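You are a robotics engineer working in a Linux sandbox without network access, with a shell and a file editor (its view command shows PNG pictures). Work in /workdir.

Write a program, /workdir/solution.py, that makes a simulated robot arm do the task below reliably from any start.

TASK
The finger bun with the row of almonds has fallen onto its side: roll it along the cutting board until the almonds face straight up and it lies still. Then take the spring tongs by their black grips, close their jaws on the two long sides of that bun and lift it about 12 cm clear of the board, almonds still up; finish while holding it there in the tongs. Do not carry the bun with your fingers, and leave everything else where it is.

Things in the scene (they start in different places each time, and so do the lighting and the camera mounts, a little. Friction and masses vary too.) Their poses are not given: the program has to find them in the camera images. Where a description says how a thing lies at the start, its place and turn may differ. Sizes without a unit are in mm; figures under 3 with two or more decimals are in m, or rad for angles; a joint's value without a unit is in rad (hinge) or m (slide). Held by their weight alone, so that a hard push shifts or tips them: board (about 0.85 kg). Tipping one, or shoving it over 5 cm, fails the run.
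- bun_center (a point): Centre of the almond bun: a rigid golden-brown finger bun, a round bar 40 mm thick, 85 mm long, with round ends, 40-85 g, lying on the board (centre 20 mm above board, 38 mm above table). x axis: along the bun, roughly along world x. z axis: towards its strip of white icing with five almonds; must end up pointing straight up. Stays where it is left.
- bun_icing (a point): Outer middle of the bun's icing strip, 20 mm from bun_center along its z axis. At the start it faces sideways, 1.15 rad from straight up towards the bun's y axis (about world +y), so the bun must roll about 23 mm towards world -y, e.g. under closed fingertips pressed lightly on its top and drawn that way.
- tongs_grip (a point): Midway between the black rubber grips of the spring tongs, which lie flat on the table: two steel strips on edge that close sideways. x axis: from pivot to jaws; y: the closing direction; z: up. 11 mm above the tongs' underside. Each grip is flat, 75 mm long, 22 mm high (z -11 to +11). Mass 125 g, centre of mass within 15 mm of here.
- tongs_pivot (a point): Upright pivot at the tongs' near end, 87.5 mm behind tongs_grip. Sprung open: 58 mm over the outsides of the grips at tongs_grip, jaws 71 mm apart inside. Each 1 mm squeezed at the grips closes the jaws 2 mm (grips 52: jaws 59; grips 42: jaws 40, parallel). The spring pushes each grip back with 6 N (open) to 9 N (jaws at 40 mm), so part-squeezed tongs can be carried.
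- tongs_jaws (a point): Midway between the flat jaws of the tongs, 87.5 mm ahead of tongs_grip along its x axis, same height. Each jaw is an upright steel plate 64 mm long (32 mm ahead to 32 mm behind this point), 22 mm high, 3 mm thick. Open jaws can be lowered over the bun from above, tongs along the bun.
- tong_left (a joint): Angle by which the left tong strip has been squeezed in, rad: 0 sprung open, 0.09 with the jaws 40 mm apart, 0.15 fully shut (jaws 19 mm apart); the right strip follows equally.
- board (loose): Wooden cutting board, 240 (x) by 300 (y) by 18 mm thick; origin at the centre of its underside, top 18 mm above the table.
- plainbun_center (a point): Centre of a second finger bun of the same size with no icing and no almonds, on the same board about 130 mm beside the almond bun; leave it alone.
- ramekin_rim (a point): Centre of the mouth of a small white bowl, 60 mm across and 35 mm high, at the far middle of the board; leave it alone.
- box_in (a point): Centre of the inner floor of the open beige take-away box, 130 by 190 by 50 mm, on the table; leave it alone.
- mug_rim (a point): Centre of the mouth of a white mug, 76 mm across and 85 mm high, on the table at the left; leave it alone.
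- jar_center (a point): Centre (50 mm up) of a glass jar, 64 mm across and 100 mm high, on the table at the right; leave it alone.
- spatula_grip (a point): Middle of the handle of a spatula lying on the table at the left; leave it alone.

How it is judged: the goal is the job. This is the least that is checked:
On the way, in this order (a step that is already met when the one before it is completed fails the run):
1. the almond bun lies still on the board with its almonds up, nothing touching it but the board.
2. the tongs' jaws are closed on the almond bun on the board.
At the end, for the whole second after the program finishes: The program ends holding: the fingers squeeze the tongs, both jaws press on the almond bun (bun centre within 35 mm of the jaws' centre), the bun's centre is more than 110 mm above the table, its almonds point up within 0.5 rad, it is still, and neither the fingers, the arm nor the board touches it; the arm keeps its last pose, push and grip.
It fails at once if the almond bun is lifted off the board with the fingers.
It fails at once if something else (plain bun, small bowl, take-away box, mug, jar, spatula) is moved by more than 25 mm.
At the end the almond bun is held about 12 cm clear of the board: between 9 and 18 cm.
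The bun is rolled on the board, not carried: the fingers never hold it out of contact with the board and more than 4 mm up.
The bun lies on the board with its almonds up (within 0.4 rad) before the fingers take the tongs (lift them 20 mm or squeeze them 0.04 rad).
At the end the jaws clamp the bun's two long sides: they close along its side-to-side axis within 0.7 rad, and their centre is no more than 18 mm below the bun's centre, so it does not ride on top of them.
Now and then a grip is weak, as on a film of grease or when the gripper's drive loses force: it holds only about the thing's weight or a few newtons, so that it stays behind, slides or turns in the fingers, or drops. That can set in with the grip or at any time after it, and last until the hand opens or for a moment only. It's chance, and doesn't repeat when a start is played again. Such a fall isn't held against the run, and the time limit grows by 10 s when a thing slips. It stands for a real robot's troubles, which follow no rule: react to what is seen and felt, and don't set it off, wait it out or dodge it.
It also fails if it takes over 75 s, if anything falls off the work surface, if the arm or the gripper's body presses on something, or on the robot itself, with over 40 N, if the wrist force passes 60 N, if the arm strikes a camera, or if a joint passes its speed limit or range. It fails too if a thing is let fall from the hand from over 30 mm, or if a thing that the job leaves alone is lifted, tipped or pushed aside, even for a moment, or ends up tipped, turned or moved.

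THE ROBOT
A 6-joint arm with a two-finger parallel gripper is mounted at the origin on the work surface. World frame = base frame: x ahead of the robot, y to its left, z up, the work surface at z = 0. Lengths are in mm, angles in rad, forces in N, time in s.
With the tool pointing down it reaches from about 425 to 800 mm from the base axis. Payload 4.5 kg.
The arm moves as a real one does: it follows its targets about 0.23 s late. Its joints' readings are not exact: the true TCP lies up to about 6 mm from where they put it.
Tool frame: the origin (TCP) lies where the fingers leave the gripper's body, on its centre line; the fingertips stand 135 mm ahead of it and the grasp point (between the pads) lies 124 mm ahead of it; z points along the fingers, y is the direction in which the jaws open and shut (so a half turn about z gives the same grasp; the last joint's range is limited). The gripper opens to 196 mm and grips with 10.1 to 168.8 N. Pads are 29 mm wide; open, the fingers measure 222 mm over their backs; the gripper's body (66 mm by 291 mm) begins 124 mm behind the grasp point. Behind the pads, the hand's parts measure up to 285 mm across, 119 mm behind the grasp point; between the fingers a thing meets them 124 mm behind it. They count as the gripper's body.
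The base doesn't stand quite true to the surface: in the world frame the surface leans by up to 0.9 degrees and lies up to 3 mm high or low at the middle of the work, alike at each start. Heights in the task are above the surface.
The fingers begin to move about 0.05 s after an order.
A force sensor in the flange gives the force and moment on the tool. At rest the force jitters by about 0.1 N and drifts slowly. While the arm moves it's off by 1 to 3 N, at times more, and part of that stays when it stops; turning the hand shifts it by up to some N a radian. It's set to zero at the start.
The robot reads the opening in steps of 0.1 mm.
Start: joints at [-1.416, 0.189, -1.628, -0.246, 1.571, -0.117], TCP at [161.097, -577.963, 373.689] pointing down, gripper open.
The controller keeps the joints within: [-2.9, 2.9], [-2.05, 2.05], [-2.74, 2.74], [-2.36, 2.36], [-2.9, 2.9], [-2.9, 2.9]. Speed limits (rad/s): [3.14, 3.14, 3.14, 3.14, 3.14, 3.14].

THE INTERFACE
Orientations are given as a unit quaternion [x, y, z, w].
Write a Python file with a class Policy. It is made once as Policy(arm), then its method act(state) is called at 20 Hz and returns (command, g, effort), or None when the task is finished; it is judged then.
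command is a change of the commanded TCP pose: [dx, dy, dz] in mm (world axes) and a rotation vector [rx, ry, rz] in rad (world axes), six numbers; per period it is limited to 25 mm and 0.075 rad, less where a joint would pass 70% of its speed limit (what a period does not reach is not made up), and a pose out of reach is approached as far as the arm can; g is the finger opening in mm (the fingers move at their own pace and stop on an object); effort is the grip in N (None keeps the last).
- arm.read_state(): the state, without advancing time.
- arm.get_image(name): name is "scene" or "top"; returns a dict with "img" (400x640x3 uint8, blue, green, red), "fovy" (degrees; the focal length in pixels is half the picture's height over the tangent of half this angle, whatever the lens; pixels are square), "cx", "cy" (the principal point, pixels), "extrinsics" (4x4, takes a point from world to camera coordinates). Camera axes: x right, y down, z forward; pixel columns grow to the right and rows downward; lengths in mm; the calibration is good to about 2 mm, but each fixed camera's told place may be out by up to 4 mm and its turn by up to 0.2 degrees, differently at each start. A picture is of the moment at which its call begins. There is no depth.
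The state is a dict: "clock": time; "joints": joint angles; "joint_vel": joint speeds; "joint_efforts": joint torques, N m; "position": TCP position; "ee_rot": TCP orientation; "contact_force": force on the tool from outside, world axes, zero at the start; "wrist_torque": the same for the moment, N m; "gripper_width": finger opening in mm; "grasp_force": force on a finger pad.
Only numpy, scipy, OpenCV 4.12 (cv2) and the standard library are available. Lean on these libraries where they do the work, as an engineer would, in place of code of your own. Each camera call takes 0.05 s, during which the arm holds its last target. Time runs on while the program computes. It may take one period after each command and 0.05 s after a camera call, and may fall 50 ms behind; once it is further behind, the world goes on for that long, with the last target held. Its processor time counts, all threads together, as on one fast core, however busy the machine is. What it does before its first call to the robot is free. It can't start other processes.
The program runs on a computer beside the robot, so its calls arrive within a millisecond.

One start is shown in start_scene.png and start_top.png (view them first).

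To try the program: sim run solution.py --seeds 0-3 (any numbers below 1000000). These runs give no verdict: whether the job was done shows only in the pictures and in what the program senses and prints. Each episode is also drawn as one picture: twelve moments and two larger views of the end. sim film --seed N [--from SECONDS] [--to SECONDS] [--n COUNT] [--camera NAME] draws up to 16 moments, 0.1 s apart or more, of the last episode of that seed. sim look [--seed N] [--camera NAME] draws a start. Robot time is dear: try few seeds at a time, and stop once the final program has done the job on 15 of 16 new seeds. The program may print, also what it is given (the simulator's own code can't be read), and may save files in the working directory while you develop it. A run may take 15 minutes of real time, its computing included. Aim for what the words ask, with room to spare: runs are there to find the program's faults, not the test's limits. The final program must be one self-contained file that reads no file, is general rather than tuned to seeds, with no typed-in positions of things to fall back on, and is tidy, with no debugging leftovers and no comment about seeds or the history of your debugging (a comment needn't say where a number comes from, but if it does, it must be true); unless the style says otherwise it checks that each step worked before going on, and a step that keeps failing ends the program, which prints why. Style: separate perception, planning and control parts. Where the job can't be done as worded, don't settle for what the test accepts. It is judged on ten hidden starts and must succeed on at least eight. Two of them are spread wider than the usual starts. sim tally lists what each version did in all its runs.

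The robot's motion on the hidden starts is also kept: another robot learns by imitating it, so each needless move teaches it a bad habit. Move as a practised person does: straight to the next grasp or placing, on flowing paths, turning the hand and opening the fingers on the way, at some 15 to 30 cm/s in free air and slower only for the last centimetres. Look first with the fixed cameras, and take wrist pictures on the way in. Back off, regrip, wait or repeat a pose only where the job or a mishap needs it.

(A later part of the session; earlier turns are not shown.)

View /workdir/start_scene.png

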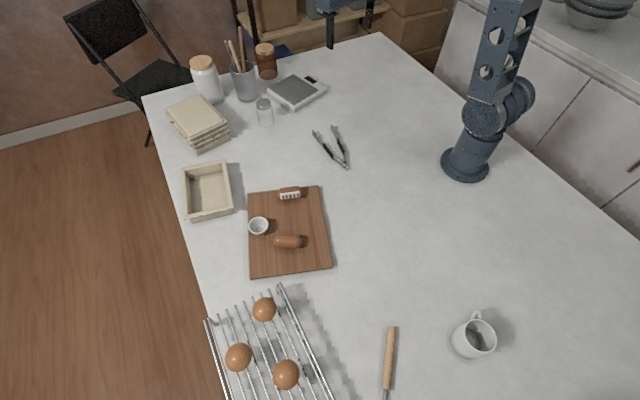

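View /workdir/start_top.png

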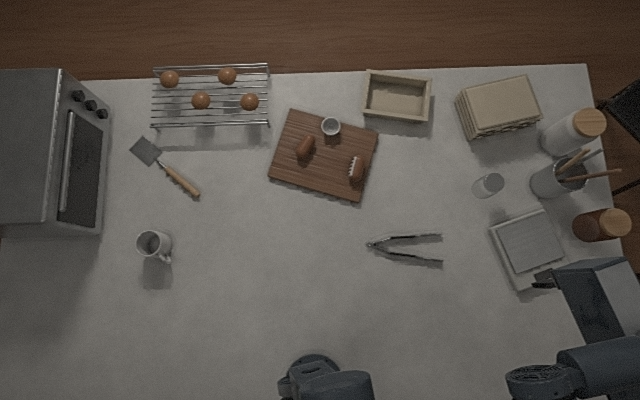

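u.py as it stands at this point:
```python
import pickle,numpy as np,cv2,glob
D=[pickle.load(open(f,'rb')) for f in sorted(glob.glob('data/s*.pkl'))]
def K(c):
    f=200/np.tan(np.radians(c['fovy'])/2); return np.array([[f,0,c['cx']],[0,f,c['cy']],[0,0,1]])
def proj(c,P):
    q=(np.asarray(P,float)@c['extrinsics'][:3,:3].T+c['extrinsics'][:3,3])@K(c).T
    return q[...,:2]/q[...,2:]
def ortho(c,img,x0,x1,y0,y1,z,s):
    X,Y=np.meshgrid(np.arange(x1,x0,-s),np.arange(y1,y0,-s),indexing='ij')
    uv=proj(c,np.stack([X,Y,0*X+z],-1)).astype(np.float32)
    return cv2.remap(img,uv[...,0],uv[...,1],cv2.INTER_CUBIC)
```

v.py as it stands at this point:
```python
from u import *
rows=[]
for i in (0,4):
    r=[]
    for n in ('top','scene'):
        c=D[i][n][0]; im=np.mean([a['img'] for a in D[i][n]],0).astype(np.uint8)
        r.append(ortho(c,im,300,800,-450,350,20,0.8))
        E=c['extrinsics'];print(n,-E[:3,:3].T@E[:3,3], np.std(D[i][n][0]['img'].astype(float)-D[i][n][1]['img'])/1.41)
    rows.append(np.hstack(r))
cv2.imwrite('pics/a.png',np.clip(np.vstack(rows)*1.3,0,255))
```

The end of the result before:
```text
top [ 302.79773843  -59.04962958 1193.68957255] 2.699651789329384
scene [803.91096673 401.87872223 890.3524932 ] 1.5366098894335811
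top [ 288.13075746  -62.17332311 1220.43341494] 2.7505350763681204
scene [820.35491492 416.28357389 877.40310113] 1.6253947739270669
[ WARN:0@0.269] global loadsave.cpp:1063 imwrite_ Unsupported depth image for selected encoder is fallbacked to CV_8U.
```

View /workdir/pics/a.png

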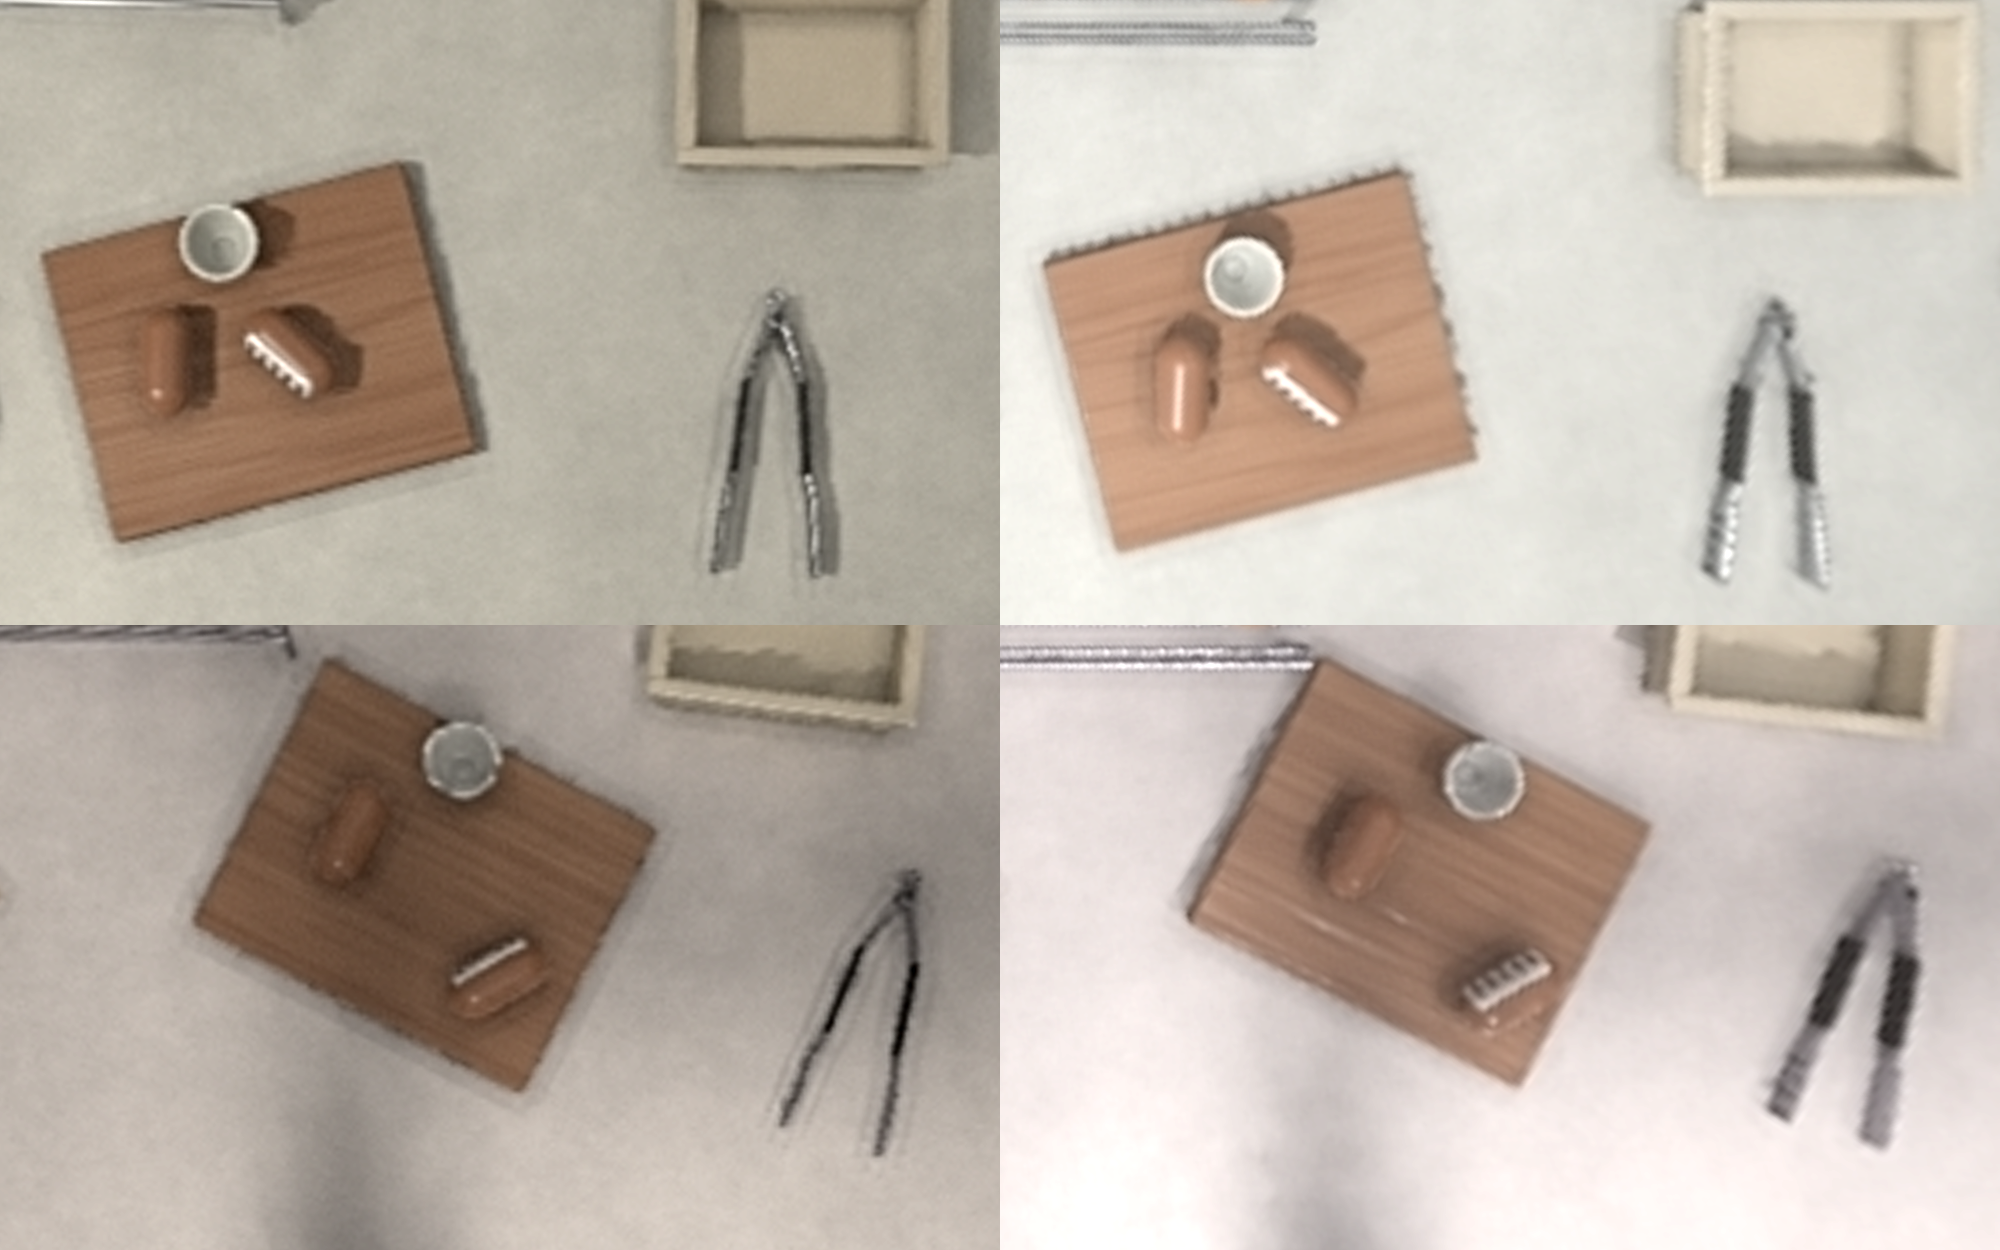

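```bash
cd /workdir; cat > v.py <<'E'
from u import *
def board(c,im):
    o=ortho(c,im,350,850,-300,330,18,2).astype(float)
    m=((o[...,2]-o[...,0])/(o.sum(-1)+1)>0.13).astype(np.uint8)
    m=cv2.morphologyEx(m,cv2.MORPH_OPEN,np.ones((3,3)))
    cs,_=cv2.findContours(m,cv2.RETR_EXTERNAL,cv2.CHAIN_APPROX_NONE)
    r=cv2.minAreaRect(max(cs,key=cv2.contourArea))
    return 850-2*r[0][1],330-2*r[0][0],r[1],r[2]
T=[]
for i in range(12):
    r=[]
    for n in ('top','scene'):
        c=D[i][n][0]; im=np.mean([a['img'] for a in D[i][n]],0).astype(np.uint8)
        b=board(c,im);print(i,n,b)
        if n=='top':x,y=b[:2]
        o=ortho(c,im,x-100,x+100,y-150,y+150,45,0.6)
        r.append(np.clip(o*(110/o.mean()),0,255).astype(np.uint8))
    T.append(np.hstack(r))
cv2.imwrite('pics/a.png',np.vstack([np.hstack(T[i:i+2]) for i in range(0,12,2)]))
E
python3 v.py
```

View /workdir/pics/a.png

```text
0 top (518.6926879882812, 141.56585693359375, (120.2537841796875, 150.2703857421875), 75.52970886230469)
0 scene (510.32098388671875, 141.3625030517578, (113.81222534179688, 143.3698272705078), 75.21726989746094)
1 top (597.5475769042969, 95.22752380371094, (148.8699188232422, 120.77098083496094), 19.573123931884766)
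1 scene (602.1713714599609, 93.86962890625, (147.1777801513672, 117.32440185546875), 19.61787986755371)
2 top (620.0, 145.0, (120.0, 149.0), 90.0)
2 scene (617.0000152587891, 149.00003051757812, (146.99996948242188, 116.99998474121094), 0.0)
3 top (612.7420959472656, 97.12216186523438, (120.13935089111328, 148.52615356445312), 70.34617614746094)
3 scene (614.9411926269531, 103.76470947265625, (117.58319091796875, 147.4498748779297), 70.34617614746094)
4 top (599.3518371582031, 10.961883544921875, (148.94300842285156, 119.3170166015625), 27.21611213684082)
4 scene (602.1898040771484, 13.37188720703125, (143.91061401367188, 111.40058898925781), 27.040525436401367)
5 top (561.8956909179688, 9.819122314453125, (118.48623657226562, 147.47056579589844), 84.42780303955078)
5 scene (565.3999938964844, 10.79998779296875, (117.70549011230469, 145.62677001953125), 84.5596694946289)
6 top (499.89501953125, 156.99057006835938, (117.88362884521484, 148.1294403076172), 66.42530059814453)
6 scene (508.52545166015625, 161.35122680664062, (118.25869750976562, 146.0842742919922), 66.25050354003906)
7 top (528.8075561523438, 22.135009765625, (147.30050659179688, 117.83843231201172), 7.406912326812744)
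7 scene (531.7354125976562, 26.6961669921875, (145.36239624023438, 114.79878234863281), 7.740340709686279)
8 top (591.7216796875, 154.060546875, (122.19869995117188, 152.50990295410156), 72.52522277832031)
8 scene (575.702392578125, 209.69203186035156, (111.18214416503906, 80.65176391601562), 73.0724868774414)
9 top (556.7957153320312, 127.97549438476562, (120.06914520263672, 150.18667602539062), 70.1678695678711)
9 scene (551.9532470703125, 132.46319580078125, (118.66473388671875, 146.32681274414062), 70.20112609863281)
10 top (627.3941345214844, 37.123504638671875, (149.40480041503906, 119.72323608398438), 4.398705005645752)
10 scene (627.6221313476562, 43.62835693359375, (142.64935302734375, 113.03253173828125), 4.289153099060059)
11 top (537.2462463378906, 81.80364990234375, (120.45051574707031, 149.01937866210938), 79.169921875)
11 scene (542.8607177734375, 84.24075317382812, (118.3252182006836, 148.46395874023438), 79.7488021850586)
```

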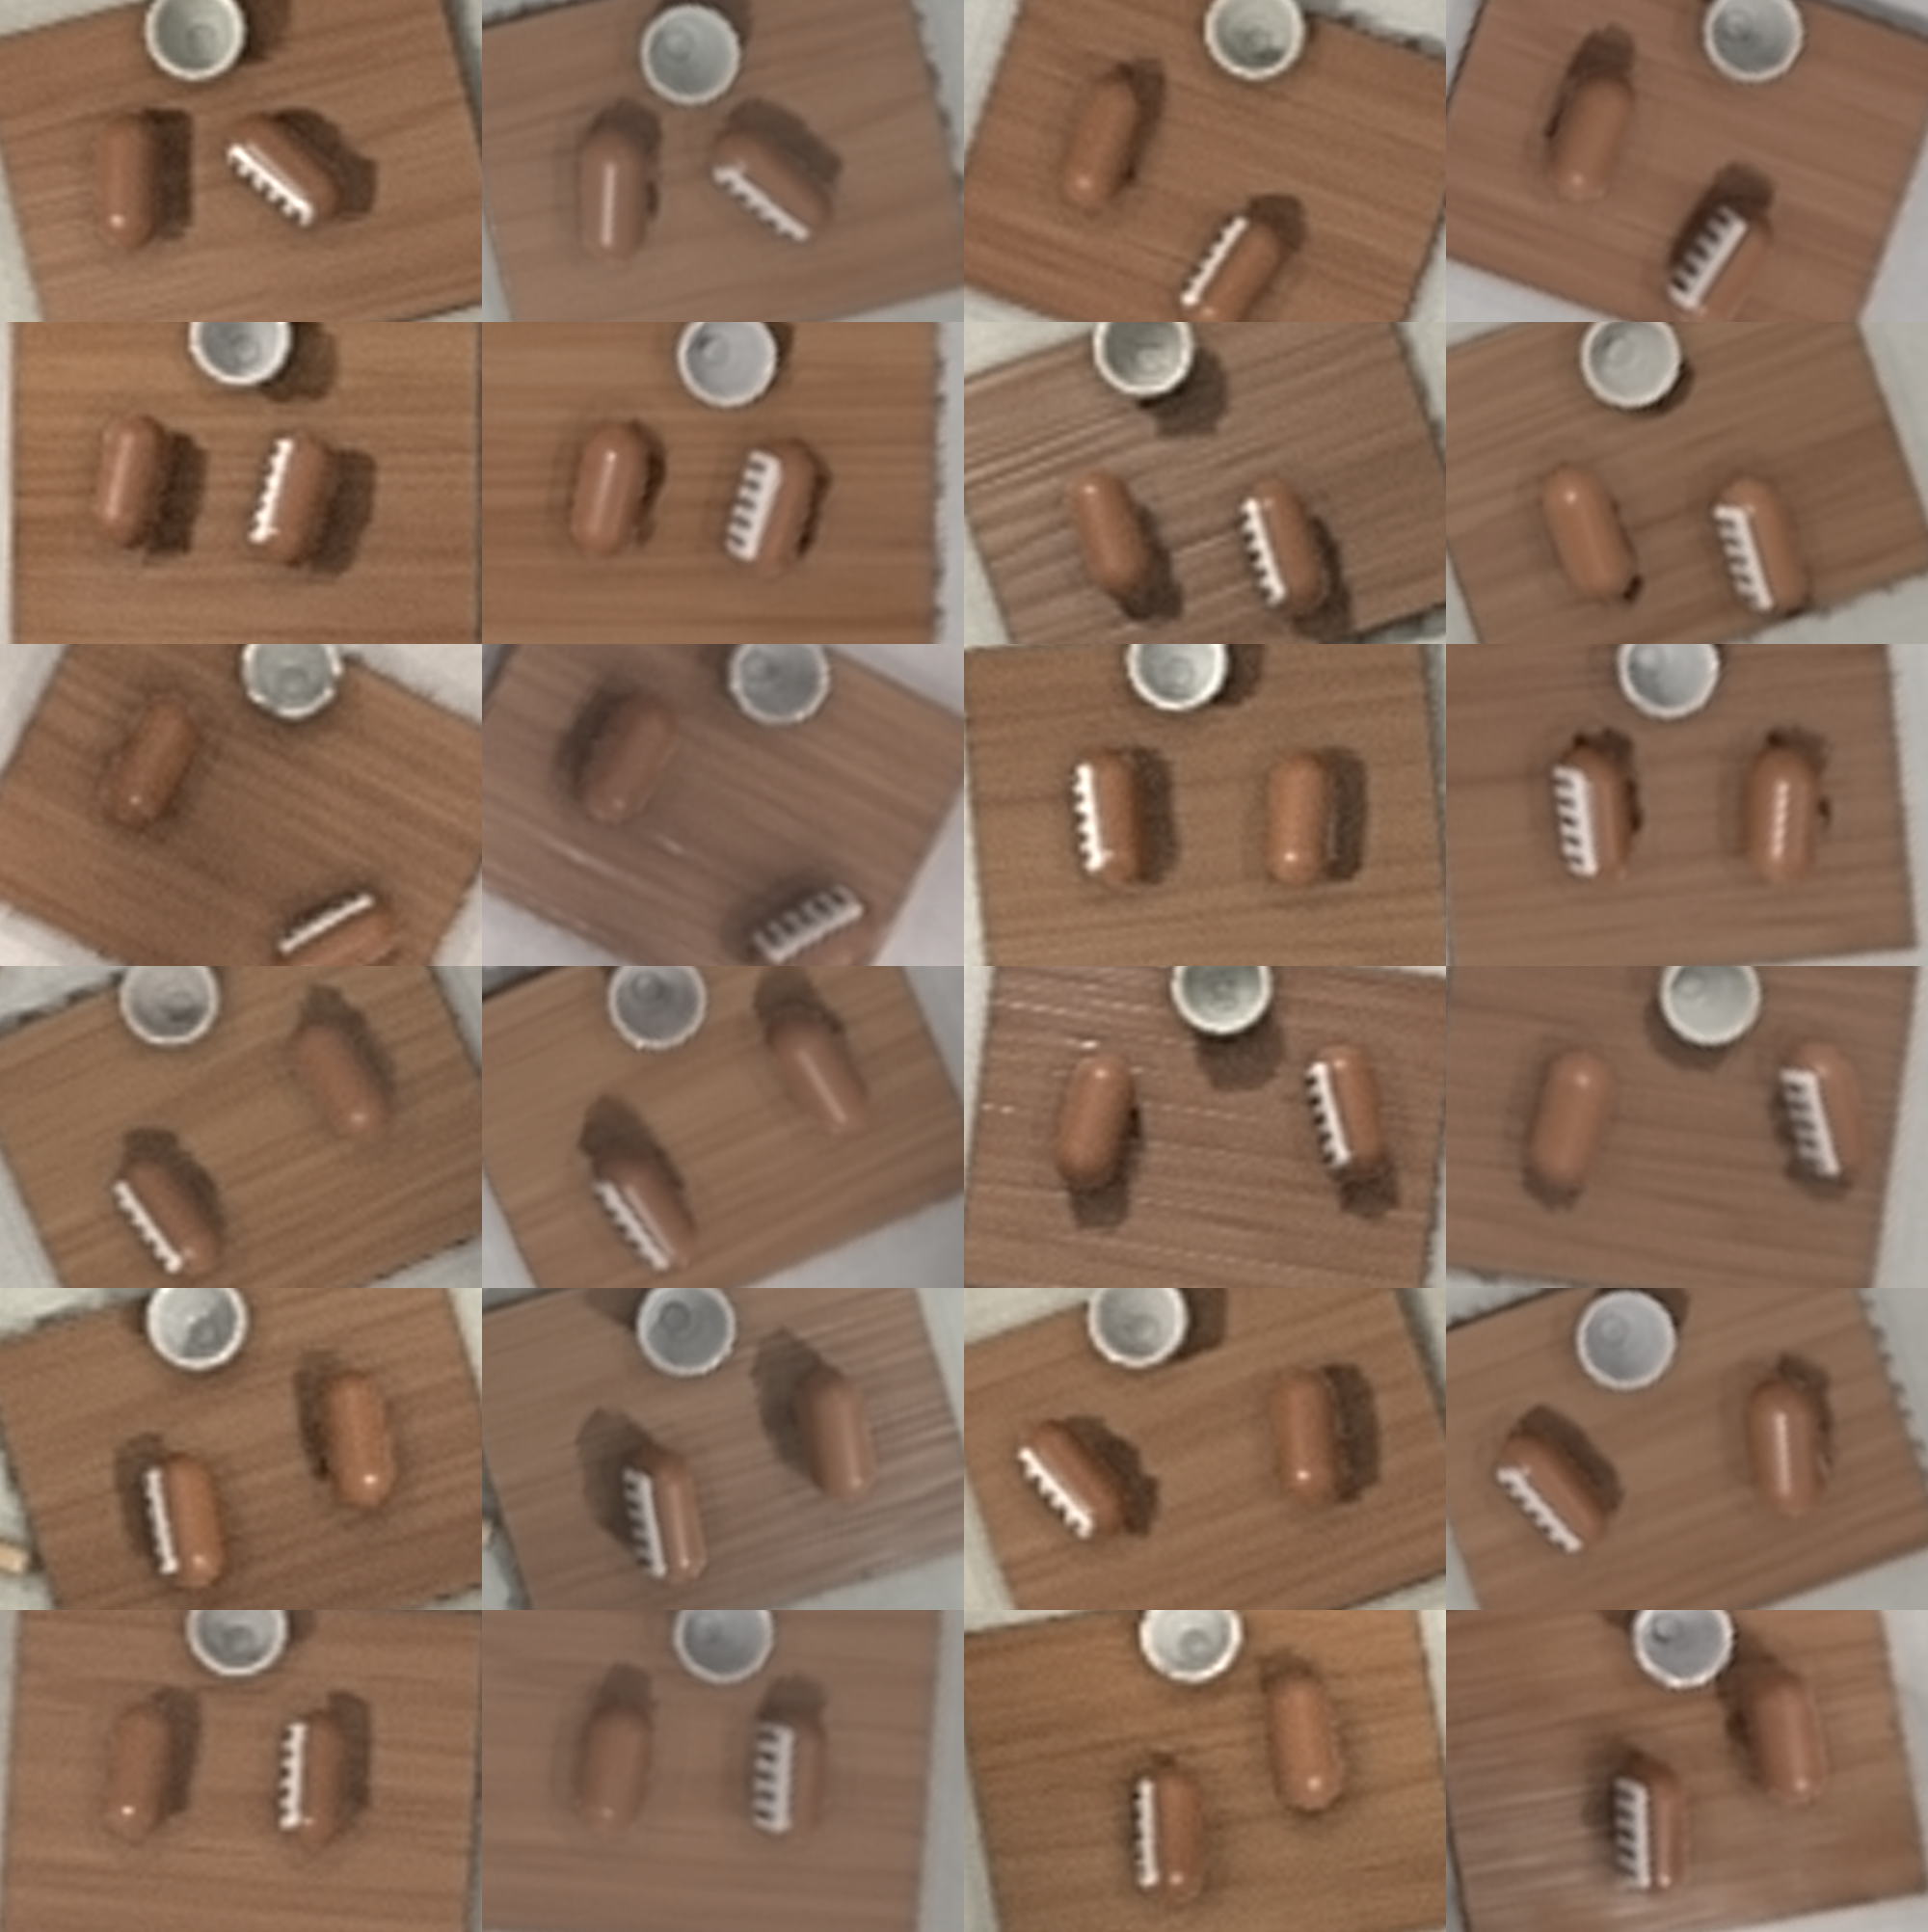

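```bash
cd /workdir; cat >> u.py <<'E'
def board(c,im):
    o=ortho(c,im,350,850,-300,330,18,2).astype(float)
    m=((o[...,2]-o[...,0])/(o.sum(-1)+1)>0.10).astype(np.uint8)
    m=cv2.morphologyEx(m,cv2.MORPH_OPEN,np.ones((3,3)))
    cs,_=cv2.findContours(m,cv2.RETR_EXTERNAL,cv2.CHAIN_APPROX_NONE)
    r=cv2.minAreaRect(max(cs,key=cv2.contourArea))
    return 850-2*r[0][1],330-2*r[0][0],r[1],r[2]
E
cat > v.py <<'E'
from u import *
T=[]
for i in range(12):
    r=[]
    for n in ('top','scene'):
        c=D[i][n][0]; im=np.mean([a['img'] for a in D[i][n][:2]],0).astype(np.float32)
        if n=='top':x,y=board(c,im)[:2]
        o=ortho(c,im,x-110,x+90,y-150,y+150,45,0.6)
        L=np.log(np.maximum(o,1)); h=(L[...,2]-L[...,1])/(np.maximum(L[...,2]-L[...,0],0.1))
        h=h-np.median(h)
        r.append(np.clip(128+h*700,0,255).astype(np.uint8))
    T.append(np.hstack(r))
cv2.imwrite('pics/a.png',np.vstack([np.hstack(T[i:i+2]) for i in range(0,12,2)]))
# straightness of table edges
from scipy.ndimage import map_coordinates as mc
for i in (0,9):
  g=np.mean([a['img'] for a in D[i]['top']],0)[...,0]
  xs=np.r_[105:140:10,280:570:25]; ys=[]
  for x in xs:
    col=g[55:100,x-2:x+3].mean(1); d=np.diff(col); k=d.argmax(); w=d[k-1:k+2]; ys.append(55+k+(w[2]-w[0])/w.sum())
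  print(np.round(ys-np.polyval(np.polyfit(xs,ys,1),xs),2))
  g=np.mean([a['img'] for a in D[i]['scene']],0)[...,0]
  ys=np.r_[130:300:15]; xs=[]
  for y in ys:
    x0=int(132+(y-97)*0.36)-12; d=np.diff(g[y,x0:x0+26]); k=d.argmax(); w=d[k-1:k+2]; xs.append(x0+k+(w[2]-w[0])/w.sum())
  print(np.round(xs-np.polyval(np.polyfit(ys,xs,1),ys),2))
E
python3 v.py
```

View /workdir/pics/a.png

```text
[-0.07 -0.03  0.1   0.11 -0.06 -0.07  0.   -0.04  0.   -0.03  0.   -0.
  0.01  0.01  0.02  0.05]
[-0.05 -0.03 -0.03  0.01  0.06 -0.02 -0.01  0.16  0.08 -0.01 -0.1  -0.06]
[ 0.03 -0.13  0.14 -0.05 -0.01  0.01 -0.    0.02  0.05 -0.02 -0.01  0.01
 -0.02 -0.    0.02 -0.02]
[-0.02 -0.01 -0.02 -0.06  0.07  0.06  0.02 -0.09  0.06  0.1  -0.06 -0.05]
```

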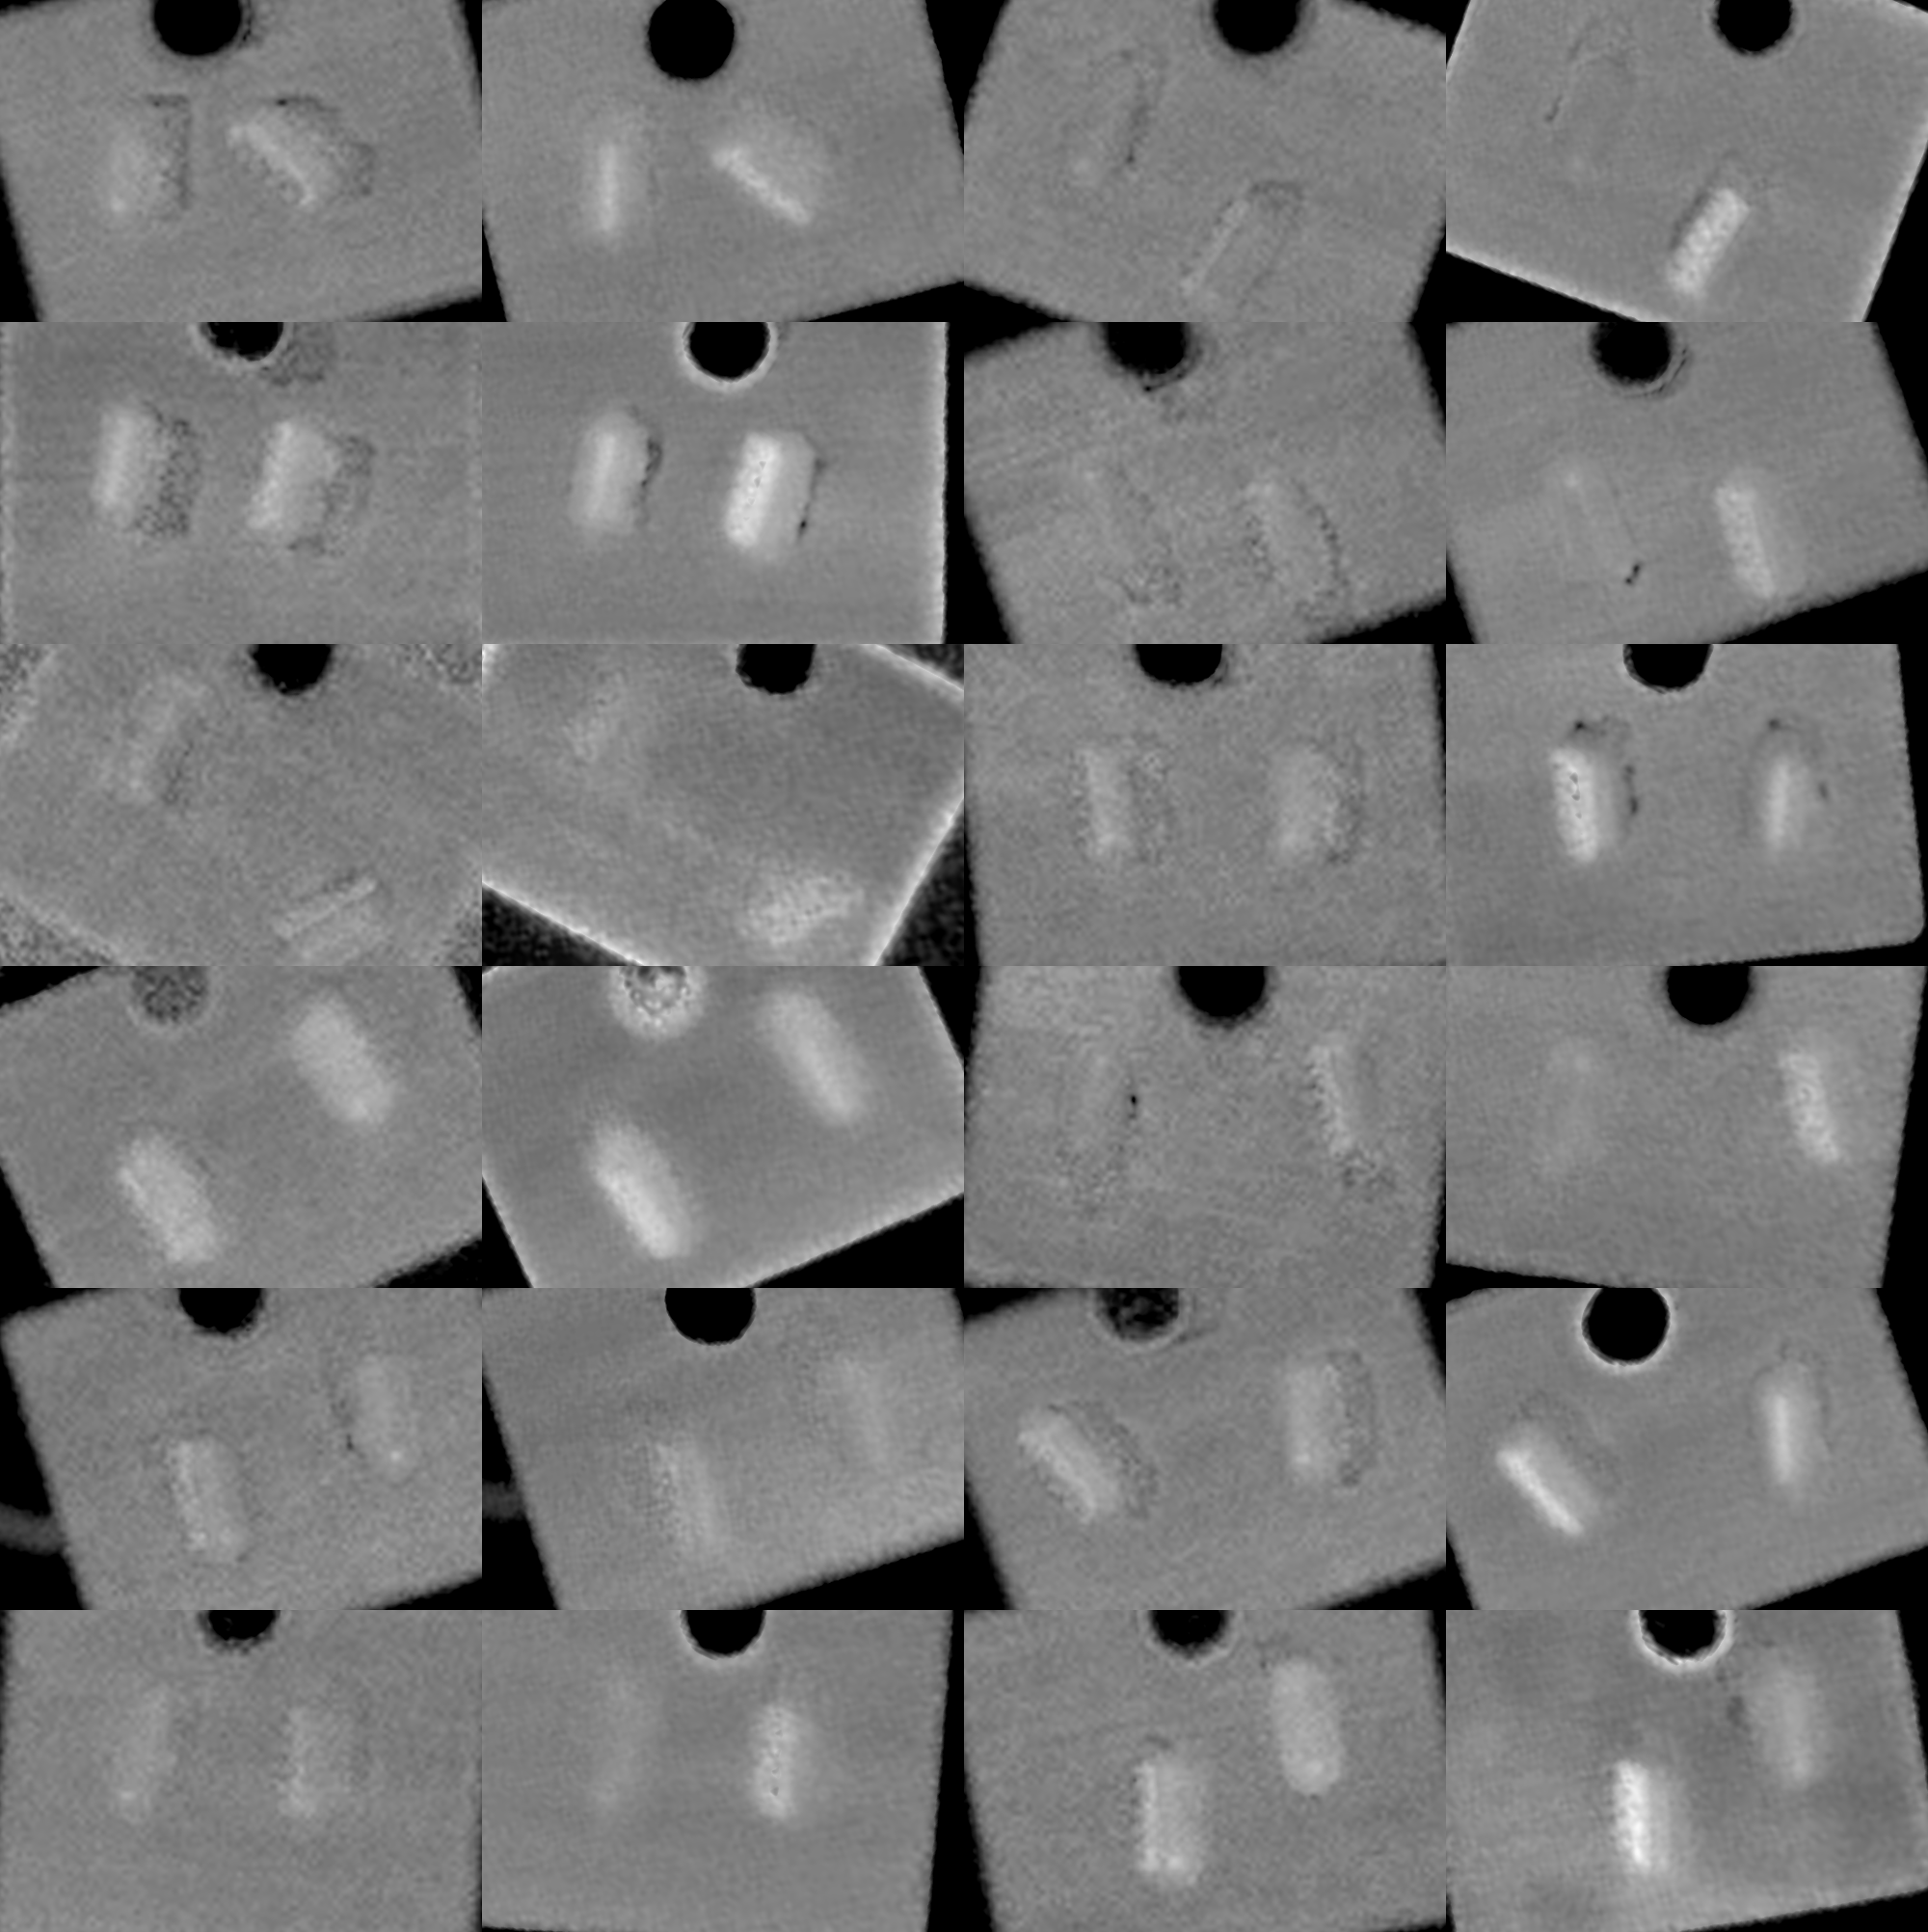

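```bash
cd /workdir; cat > v.py <<'E'
from u import *
def cr(i,n,u,v,h,s):
    im=np.mean([a['img'] for a in D[i][n]],0).astype(np.float32)[v-h:v+h,u-h:u+h]
    return np.clip(cv2.resize(im,(s,s),interpolation=cv2.INTER_CUBIC)*1.4,0,255).astype(np.uint8)
r1=[cr(1,'scene',345,230,20,480),cr(2,'scene',340,255,20,480),cr(10,'scene',312,220,20,480),cr(5,'scene',344,236,20,480)]
r2=[cr(1,'top',283,208,20,480),cr(2,'top',265,190,20,480),cr(10,'top',305,170,20,480),cr(5,'top',280,202,20,480)]
r3=[cr(1,'scene',295,165,45,480),cr(2,'scene',285,155,45,480),cr(10,'scene',305,142,45,480),cr(6,'scene',264,147,45,480)]
r4=[cr(1,'top',380,210,45,480),cr(2,'top',413,195,45,480),cr(10,'top',405,215,45,480),cr(6,'top',422,200,45,480)]
cv2.imwrite('pics/a.png',np.vstack([np.hstack(r) for r in (r1,r2,r3,r4)]))
E
python3 v.py; sim look --seed 2 --camera foo
```

View /workdir/pics/a.png

View /workdir/pics/look_1.png

```text
refused: cameras: scene, top
```

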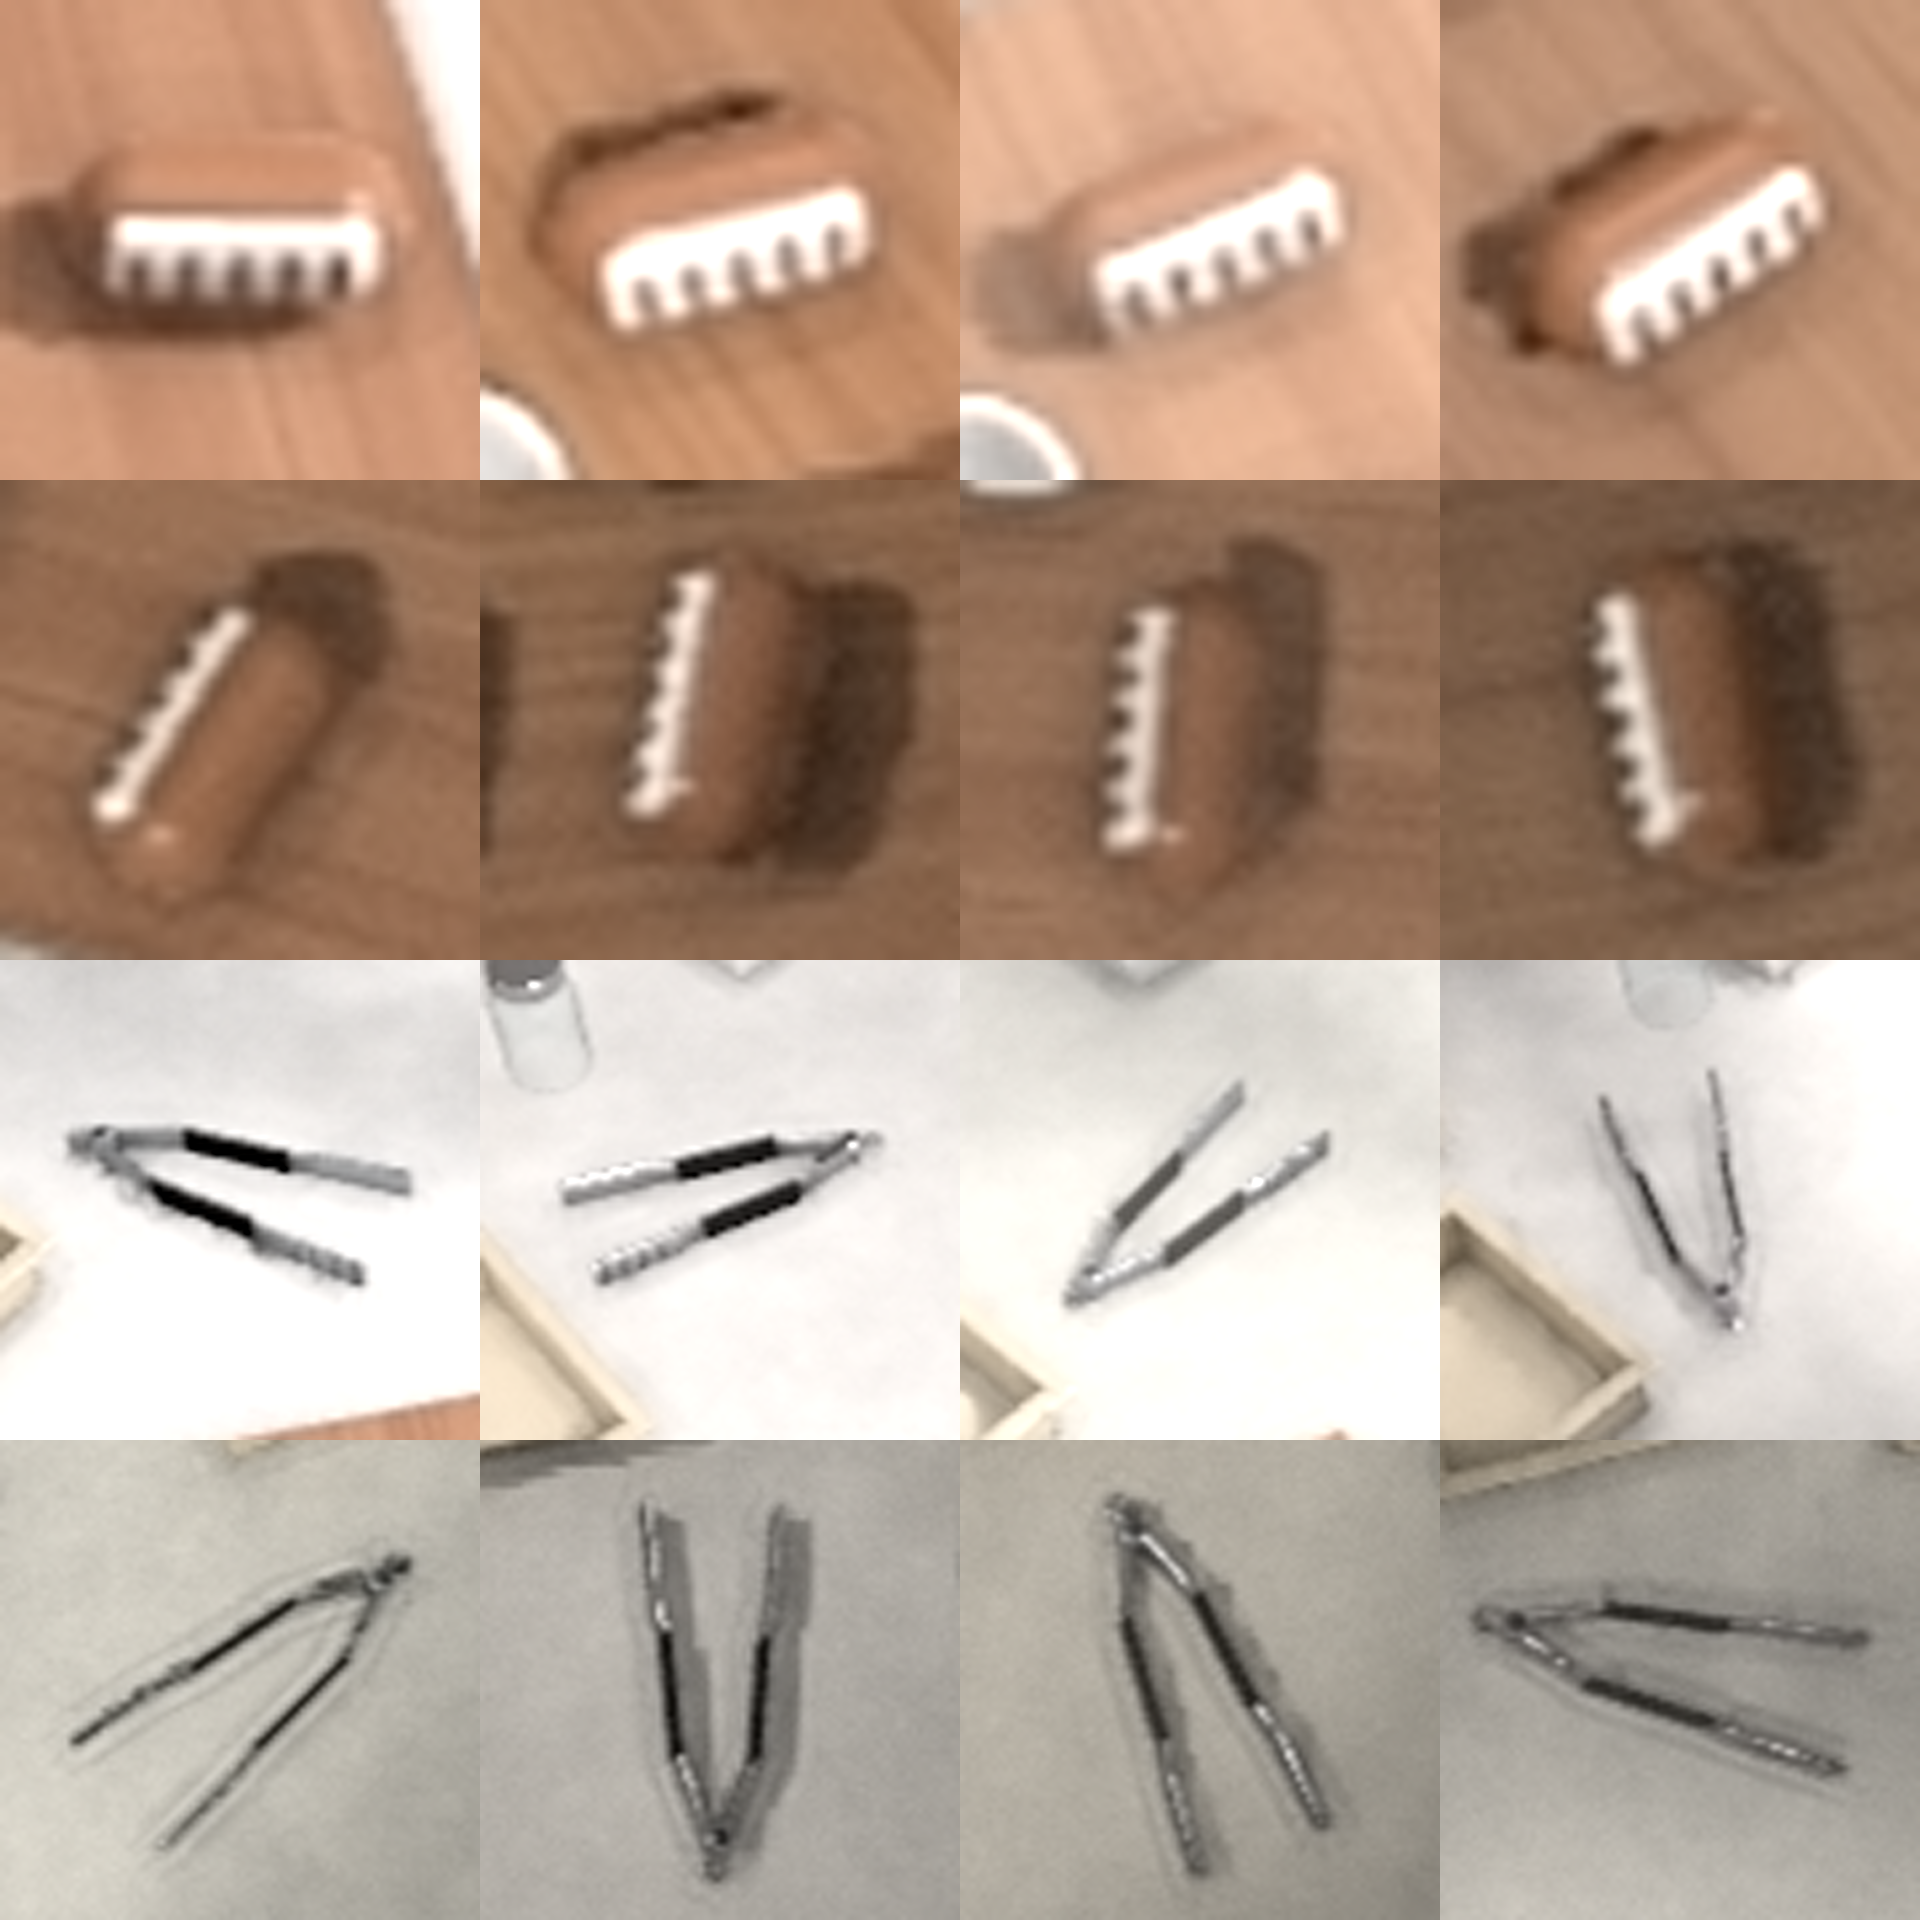

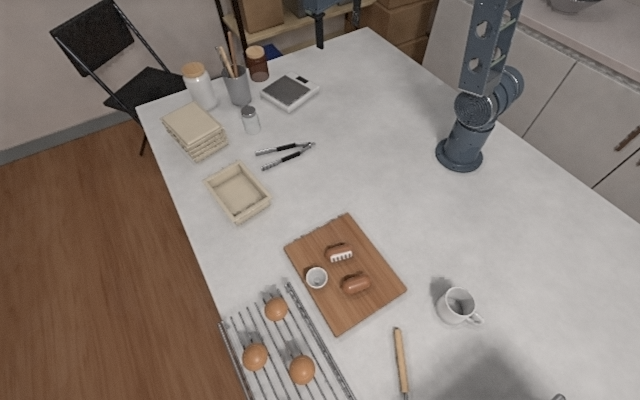

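```bash
cd /workdir; cat > per0.py <<'E'
import cv2, numpy as np
from scipy.optimize import least_squares
from scipy.spatial.transform import Rotation
cv2.setNumThreads(1)
def rot_z(a): return Rotation.from_rotvec([0,0,a]).as_matrix()
def heading(a): return np.array([np.cos(a),np.sin(a),0.])
class View:
    def __init__(s,shot):
        s.img=shot['img'].astype(np.float32); s.grey=cv2.cvtColor(s.img,cv2.COLOR_BGR2GRAY)
        f=s.img.shape[0]/2/np.tan(np.radians(shot['fovy'])/2)
        E=np.asarray(shot['extrinsics']); s.P=np.array([[f,0,shot['cx']],[0,f,shot['cy']],[0,0,1]])@E[:3]
        s.eye=-E[:3,:3].T@E[:3,3]
    def project(s,p):
        q=np.asarray(p)@s.P[:,:3].T+s.P[:,3]; return q[...,:2]/q[...,2:]
    def plan(s,img,o,size,z,step):
        H=s.P@np.array([[step,0,o[0]],[0,step,o[1]],[0,0,z],[0,0,1]])
        return cv2.warpPerspective(img,H,(int(size[0]/step),int(size[1]/step)),flags=cv2.INTER_LINEAR|cv2.WARP_INVERSE_MAP,borderMode=cv2.BORDER_REPLICATE)
def find_board(v):
    o=np.array([300,-350.]);im=v.plan(v.img,o,(560,750),18,2)
    m=((im[...,2]-im[...,0])/(im.sum(-1)+1)>0.10).astype(np.uint8)
    m=cv2.morphologyEx(m,cv2.MORPH_OPEN,np.ones((9,9)))
    cs,_=cv2.findContours(m,cv2.RETR_EXTERNAL,cv2.CHAIN_APPROX_NONE)
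    r=cv2.minAreaRect(max(cs,key=cv2.contourArea))
    return cv2.boxPoints(r)*2+o
def icing(v,B):
    o=B.min(0);im=v.plan(v.img[...,0].copy(),o,B.max(0)-o,50,1)
    m=np.zeros(im.shape,np.uint8);cv2.fillConvexPoly(m,(B-o).astype(np.int32),1);m=cv2.erode(m,np.ones((25,25)),borderValue=0)
    b=((im>np.median(im[m>0])*2)&(m>0)).astype(np.uint8)
    cs,_=cv2.findContours(b,cv2.RETR_EXTERNAL,cv2.CHAIN_APPROX_NONE)
    for c in cs:
        r=cv2.minAreaRect(c)
        if 55<max(r[1])<85 and min(r[1])<30:
            a=np.radians(r[2]+(90 if r[1][1]>r[1][0] else 0)); a=(a+np.pi/2)%np.pi-np.pi/2
            return np.array(r[0])+o,a,r[1]
def strips(spread):
    out=[]
    for sg in (1,-1):
        c,s=np.cos(spread),np.sin(spread)
        p=np.array([[-10,0],[50,18.5],[125,18.5],[207,21.5]])@np.array([[c,s],[-s,c]])
        out.append((p-[87.5,0])*[1,sg])
    return out
def find_tongs(vs):
    o=np.array([200,-650.]);step=3;dk=0
    for v in vs:
        g=v.grey; d=1-g/np.maximum(cv2.morphologyEx(cv2.GaussianBlur(g,(0,0),0.7),cv2.MORPH_CLOSE,np.ones((9,9))),1)
        dk=dk+cv2.GaussianBlur(v.plan(np.maximum(d,0),o,(660,1050),11,step),(0,0),1.0)
    best=[]
    n=46
    for a in np.arange(72)*np.pi/36:
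        t=np.zeros((2*n+1,2*n+1),np.uint8);m=t.copy()
        for p in strips(0.09):
            q=np.round((p@rot_z(a)[:2,:2].T/step+n)*16).astype(np.int32)
            cv2.polylines(t,[q],False,90,2,cv2.LINE_AA,4);cv2.polylines(t,[q[1:3]],False,255,2,cv2.LINE_AA,4)
        t=cv2.GaussianBlur(t.astype(np.float32),(0,0),1.0); t-=cv2.GaussianBlur(t,(0,0),4)
        r=cv2.matchTemplate(dk,t/np.linalg.norm(t),cv2.TM_CCORR)
        _,s,_,l=cv2.minMaxLoc(r);best.append((s,*(o+(np.array(l)+n)*step),a))
    best.sort(reverse=True)
    return best[0],[b for b in best if np.cos(b[3]-best[0][3])<0.8][0]
E
cat > v.py <<'E'
from u import D
from per0 import *
import time
for d in D:
    vs=[View(d[n][0]) for n in ('top','scene')]
    B=find_board(vs[0]);t=time.time();T=find_tongs(vs)
    print([np.round(np.hstack(icing(v,B) or [0]),2) for v in vs],np.round(T,2).tolist(),round(time.time()-t,2))
E
python3 v.py
```

```text
[array([504.35, 122.79,   0.86,  63.02,  11.06]), array([0])] [[11.44, 455.0, -272.0, 3.05], [7.31, 455.0, -272.0, 6.2]] 0.06
[array([533.47,  89.23,  -0.59,   7.48,  60.46]), array([533.76,  80.69,  -0.65,   7.57,  56.4 ])] [[15.34, 527.0, -251.0, 2.18], [8.76, 530.0, -254.0, 5.32]] 0.06
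[array([ 6.1406e+02,  1.2528e+02, -2.1000e-01,  1.1120e+01,  6.2870e+01]), array([ 6.0690e+02,  1.2779e+02, -3.0000e-01,  1.7420e+01,  6.0930e+01])] [[10.7, 536.0, -344.0, 6.11], [7.65, 536.0, -344.0, 2.97]] 0.06
[array([5.7082e+02, 6.1280e+01, 2.9000e-01, 6.0730e+01, 8.0500e+00]), array([5.7017e+02, 6.0720e+01, 4.1000e-01, 6.3960e+01, 1.3340e+01])] [[12.99, 482.0, -287.0, 1.92], [7.75, 485.0, -293.0, 5.06]] 0.06
[array([524.97, -41.58,  -1.07,   5.04,  57.39]), array([0])] [[13.87, 500.0, -350.0, 2.88], [8.09, 500.0, -350.0, 6.02]] 0.06
[array([5.5304e+02, 8.1320e+01, 1.8000e-01, 6.3410e+01, 1.2070e+01]), array([5.522e+02, 7.870e+01, 1.200e-01, 5.903e+01, 1.088e+01])] [[13.42, 494.0, -362.0, 1.31], [7.07, 494.0, -362.0, 4.54]] 0.06
[array([437.05, 213.68,   0.64,  59.82,   7.59]), array([0])] [[9.63, 584.0, -365.0, 4.45], [5.53, 584.0, -365.0, 1.4]] 0.06
[array([ 5.3757e+02, -5.5050e+01,  2.4000e-01,  5.9900e+01,  6.7700e+00]), array([ 5.3524e+02, -5.7490e+01,  3.7000e-01,  6.0520e+01,  1.0490e+01])] [[11.78, 449.0, -326.0, 2.36], [7.23, 452.0, -329.0, 5.5]] 0.06
[array([5.4523e+02, 2.0232e+02, 1.7000e-01, 6.0350e+01, 6.6000e+00]), array([0])] [[11.97, 446.0, -251.0, 4.89], [7.19, 446.0, -251.0, 1.75]] 0.06
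[array([529.61, 220.95,   0.75,  63.1 ,  11.49]), array([520.97, 220.56,   0.7 ,  59.94,   6.48])] [[11.77, 563.0, -410.0, 1.05], [6.65, 560.0, -416.0, 4.28]] 0.06
[array([ 6.2378e+02,  4.0000e+00, -6.0000e-02,  6.9300e+00,  5.9360e+01]), array([0])] [[11.47, 503.0, -323.0, 3.49], [7.21, 509.0, -320.0, 0.44]] 0.06
[array([4.9722e+02, 1.1701e+02, 4.0000e-02, 6.0150e+01, 6.2700e+00]), array([0])] [[15.27, 548.0, -254.0, 3.32], [9.58, 551.0, -254.0, 0.26]] 0.06
```

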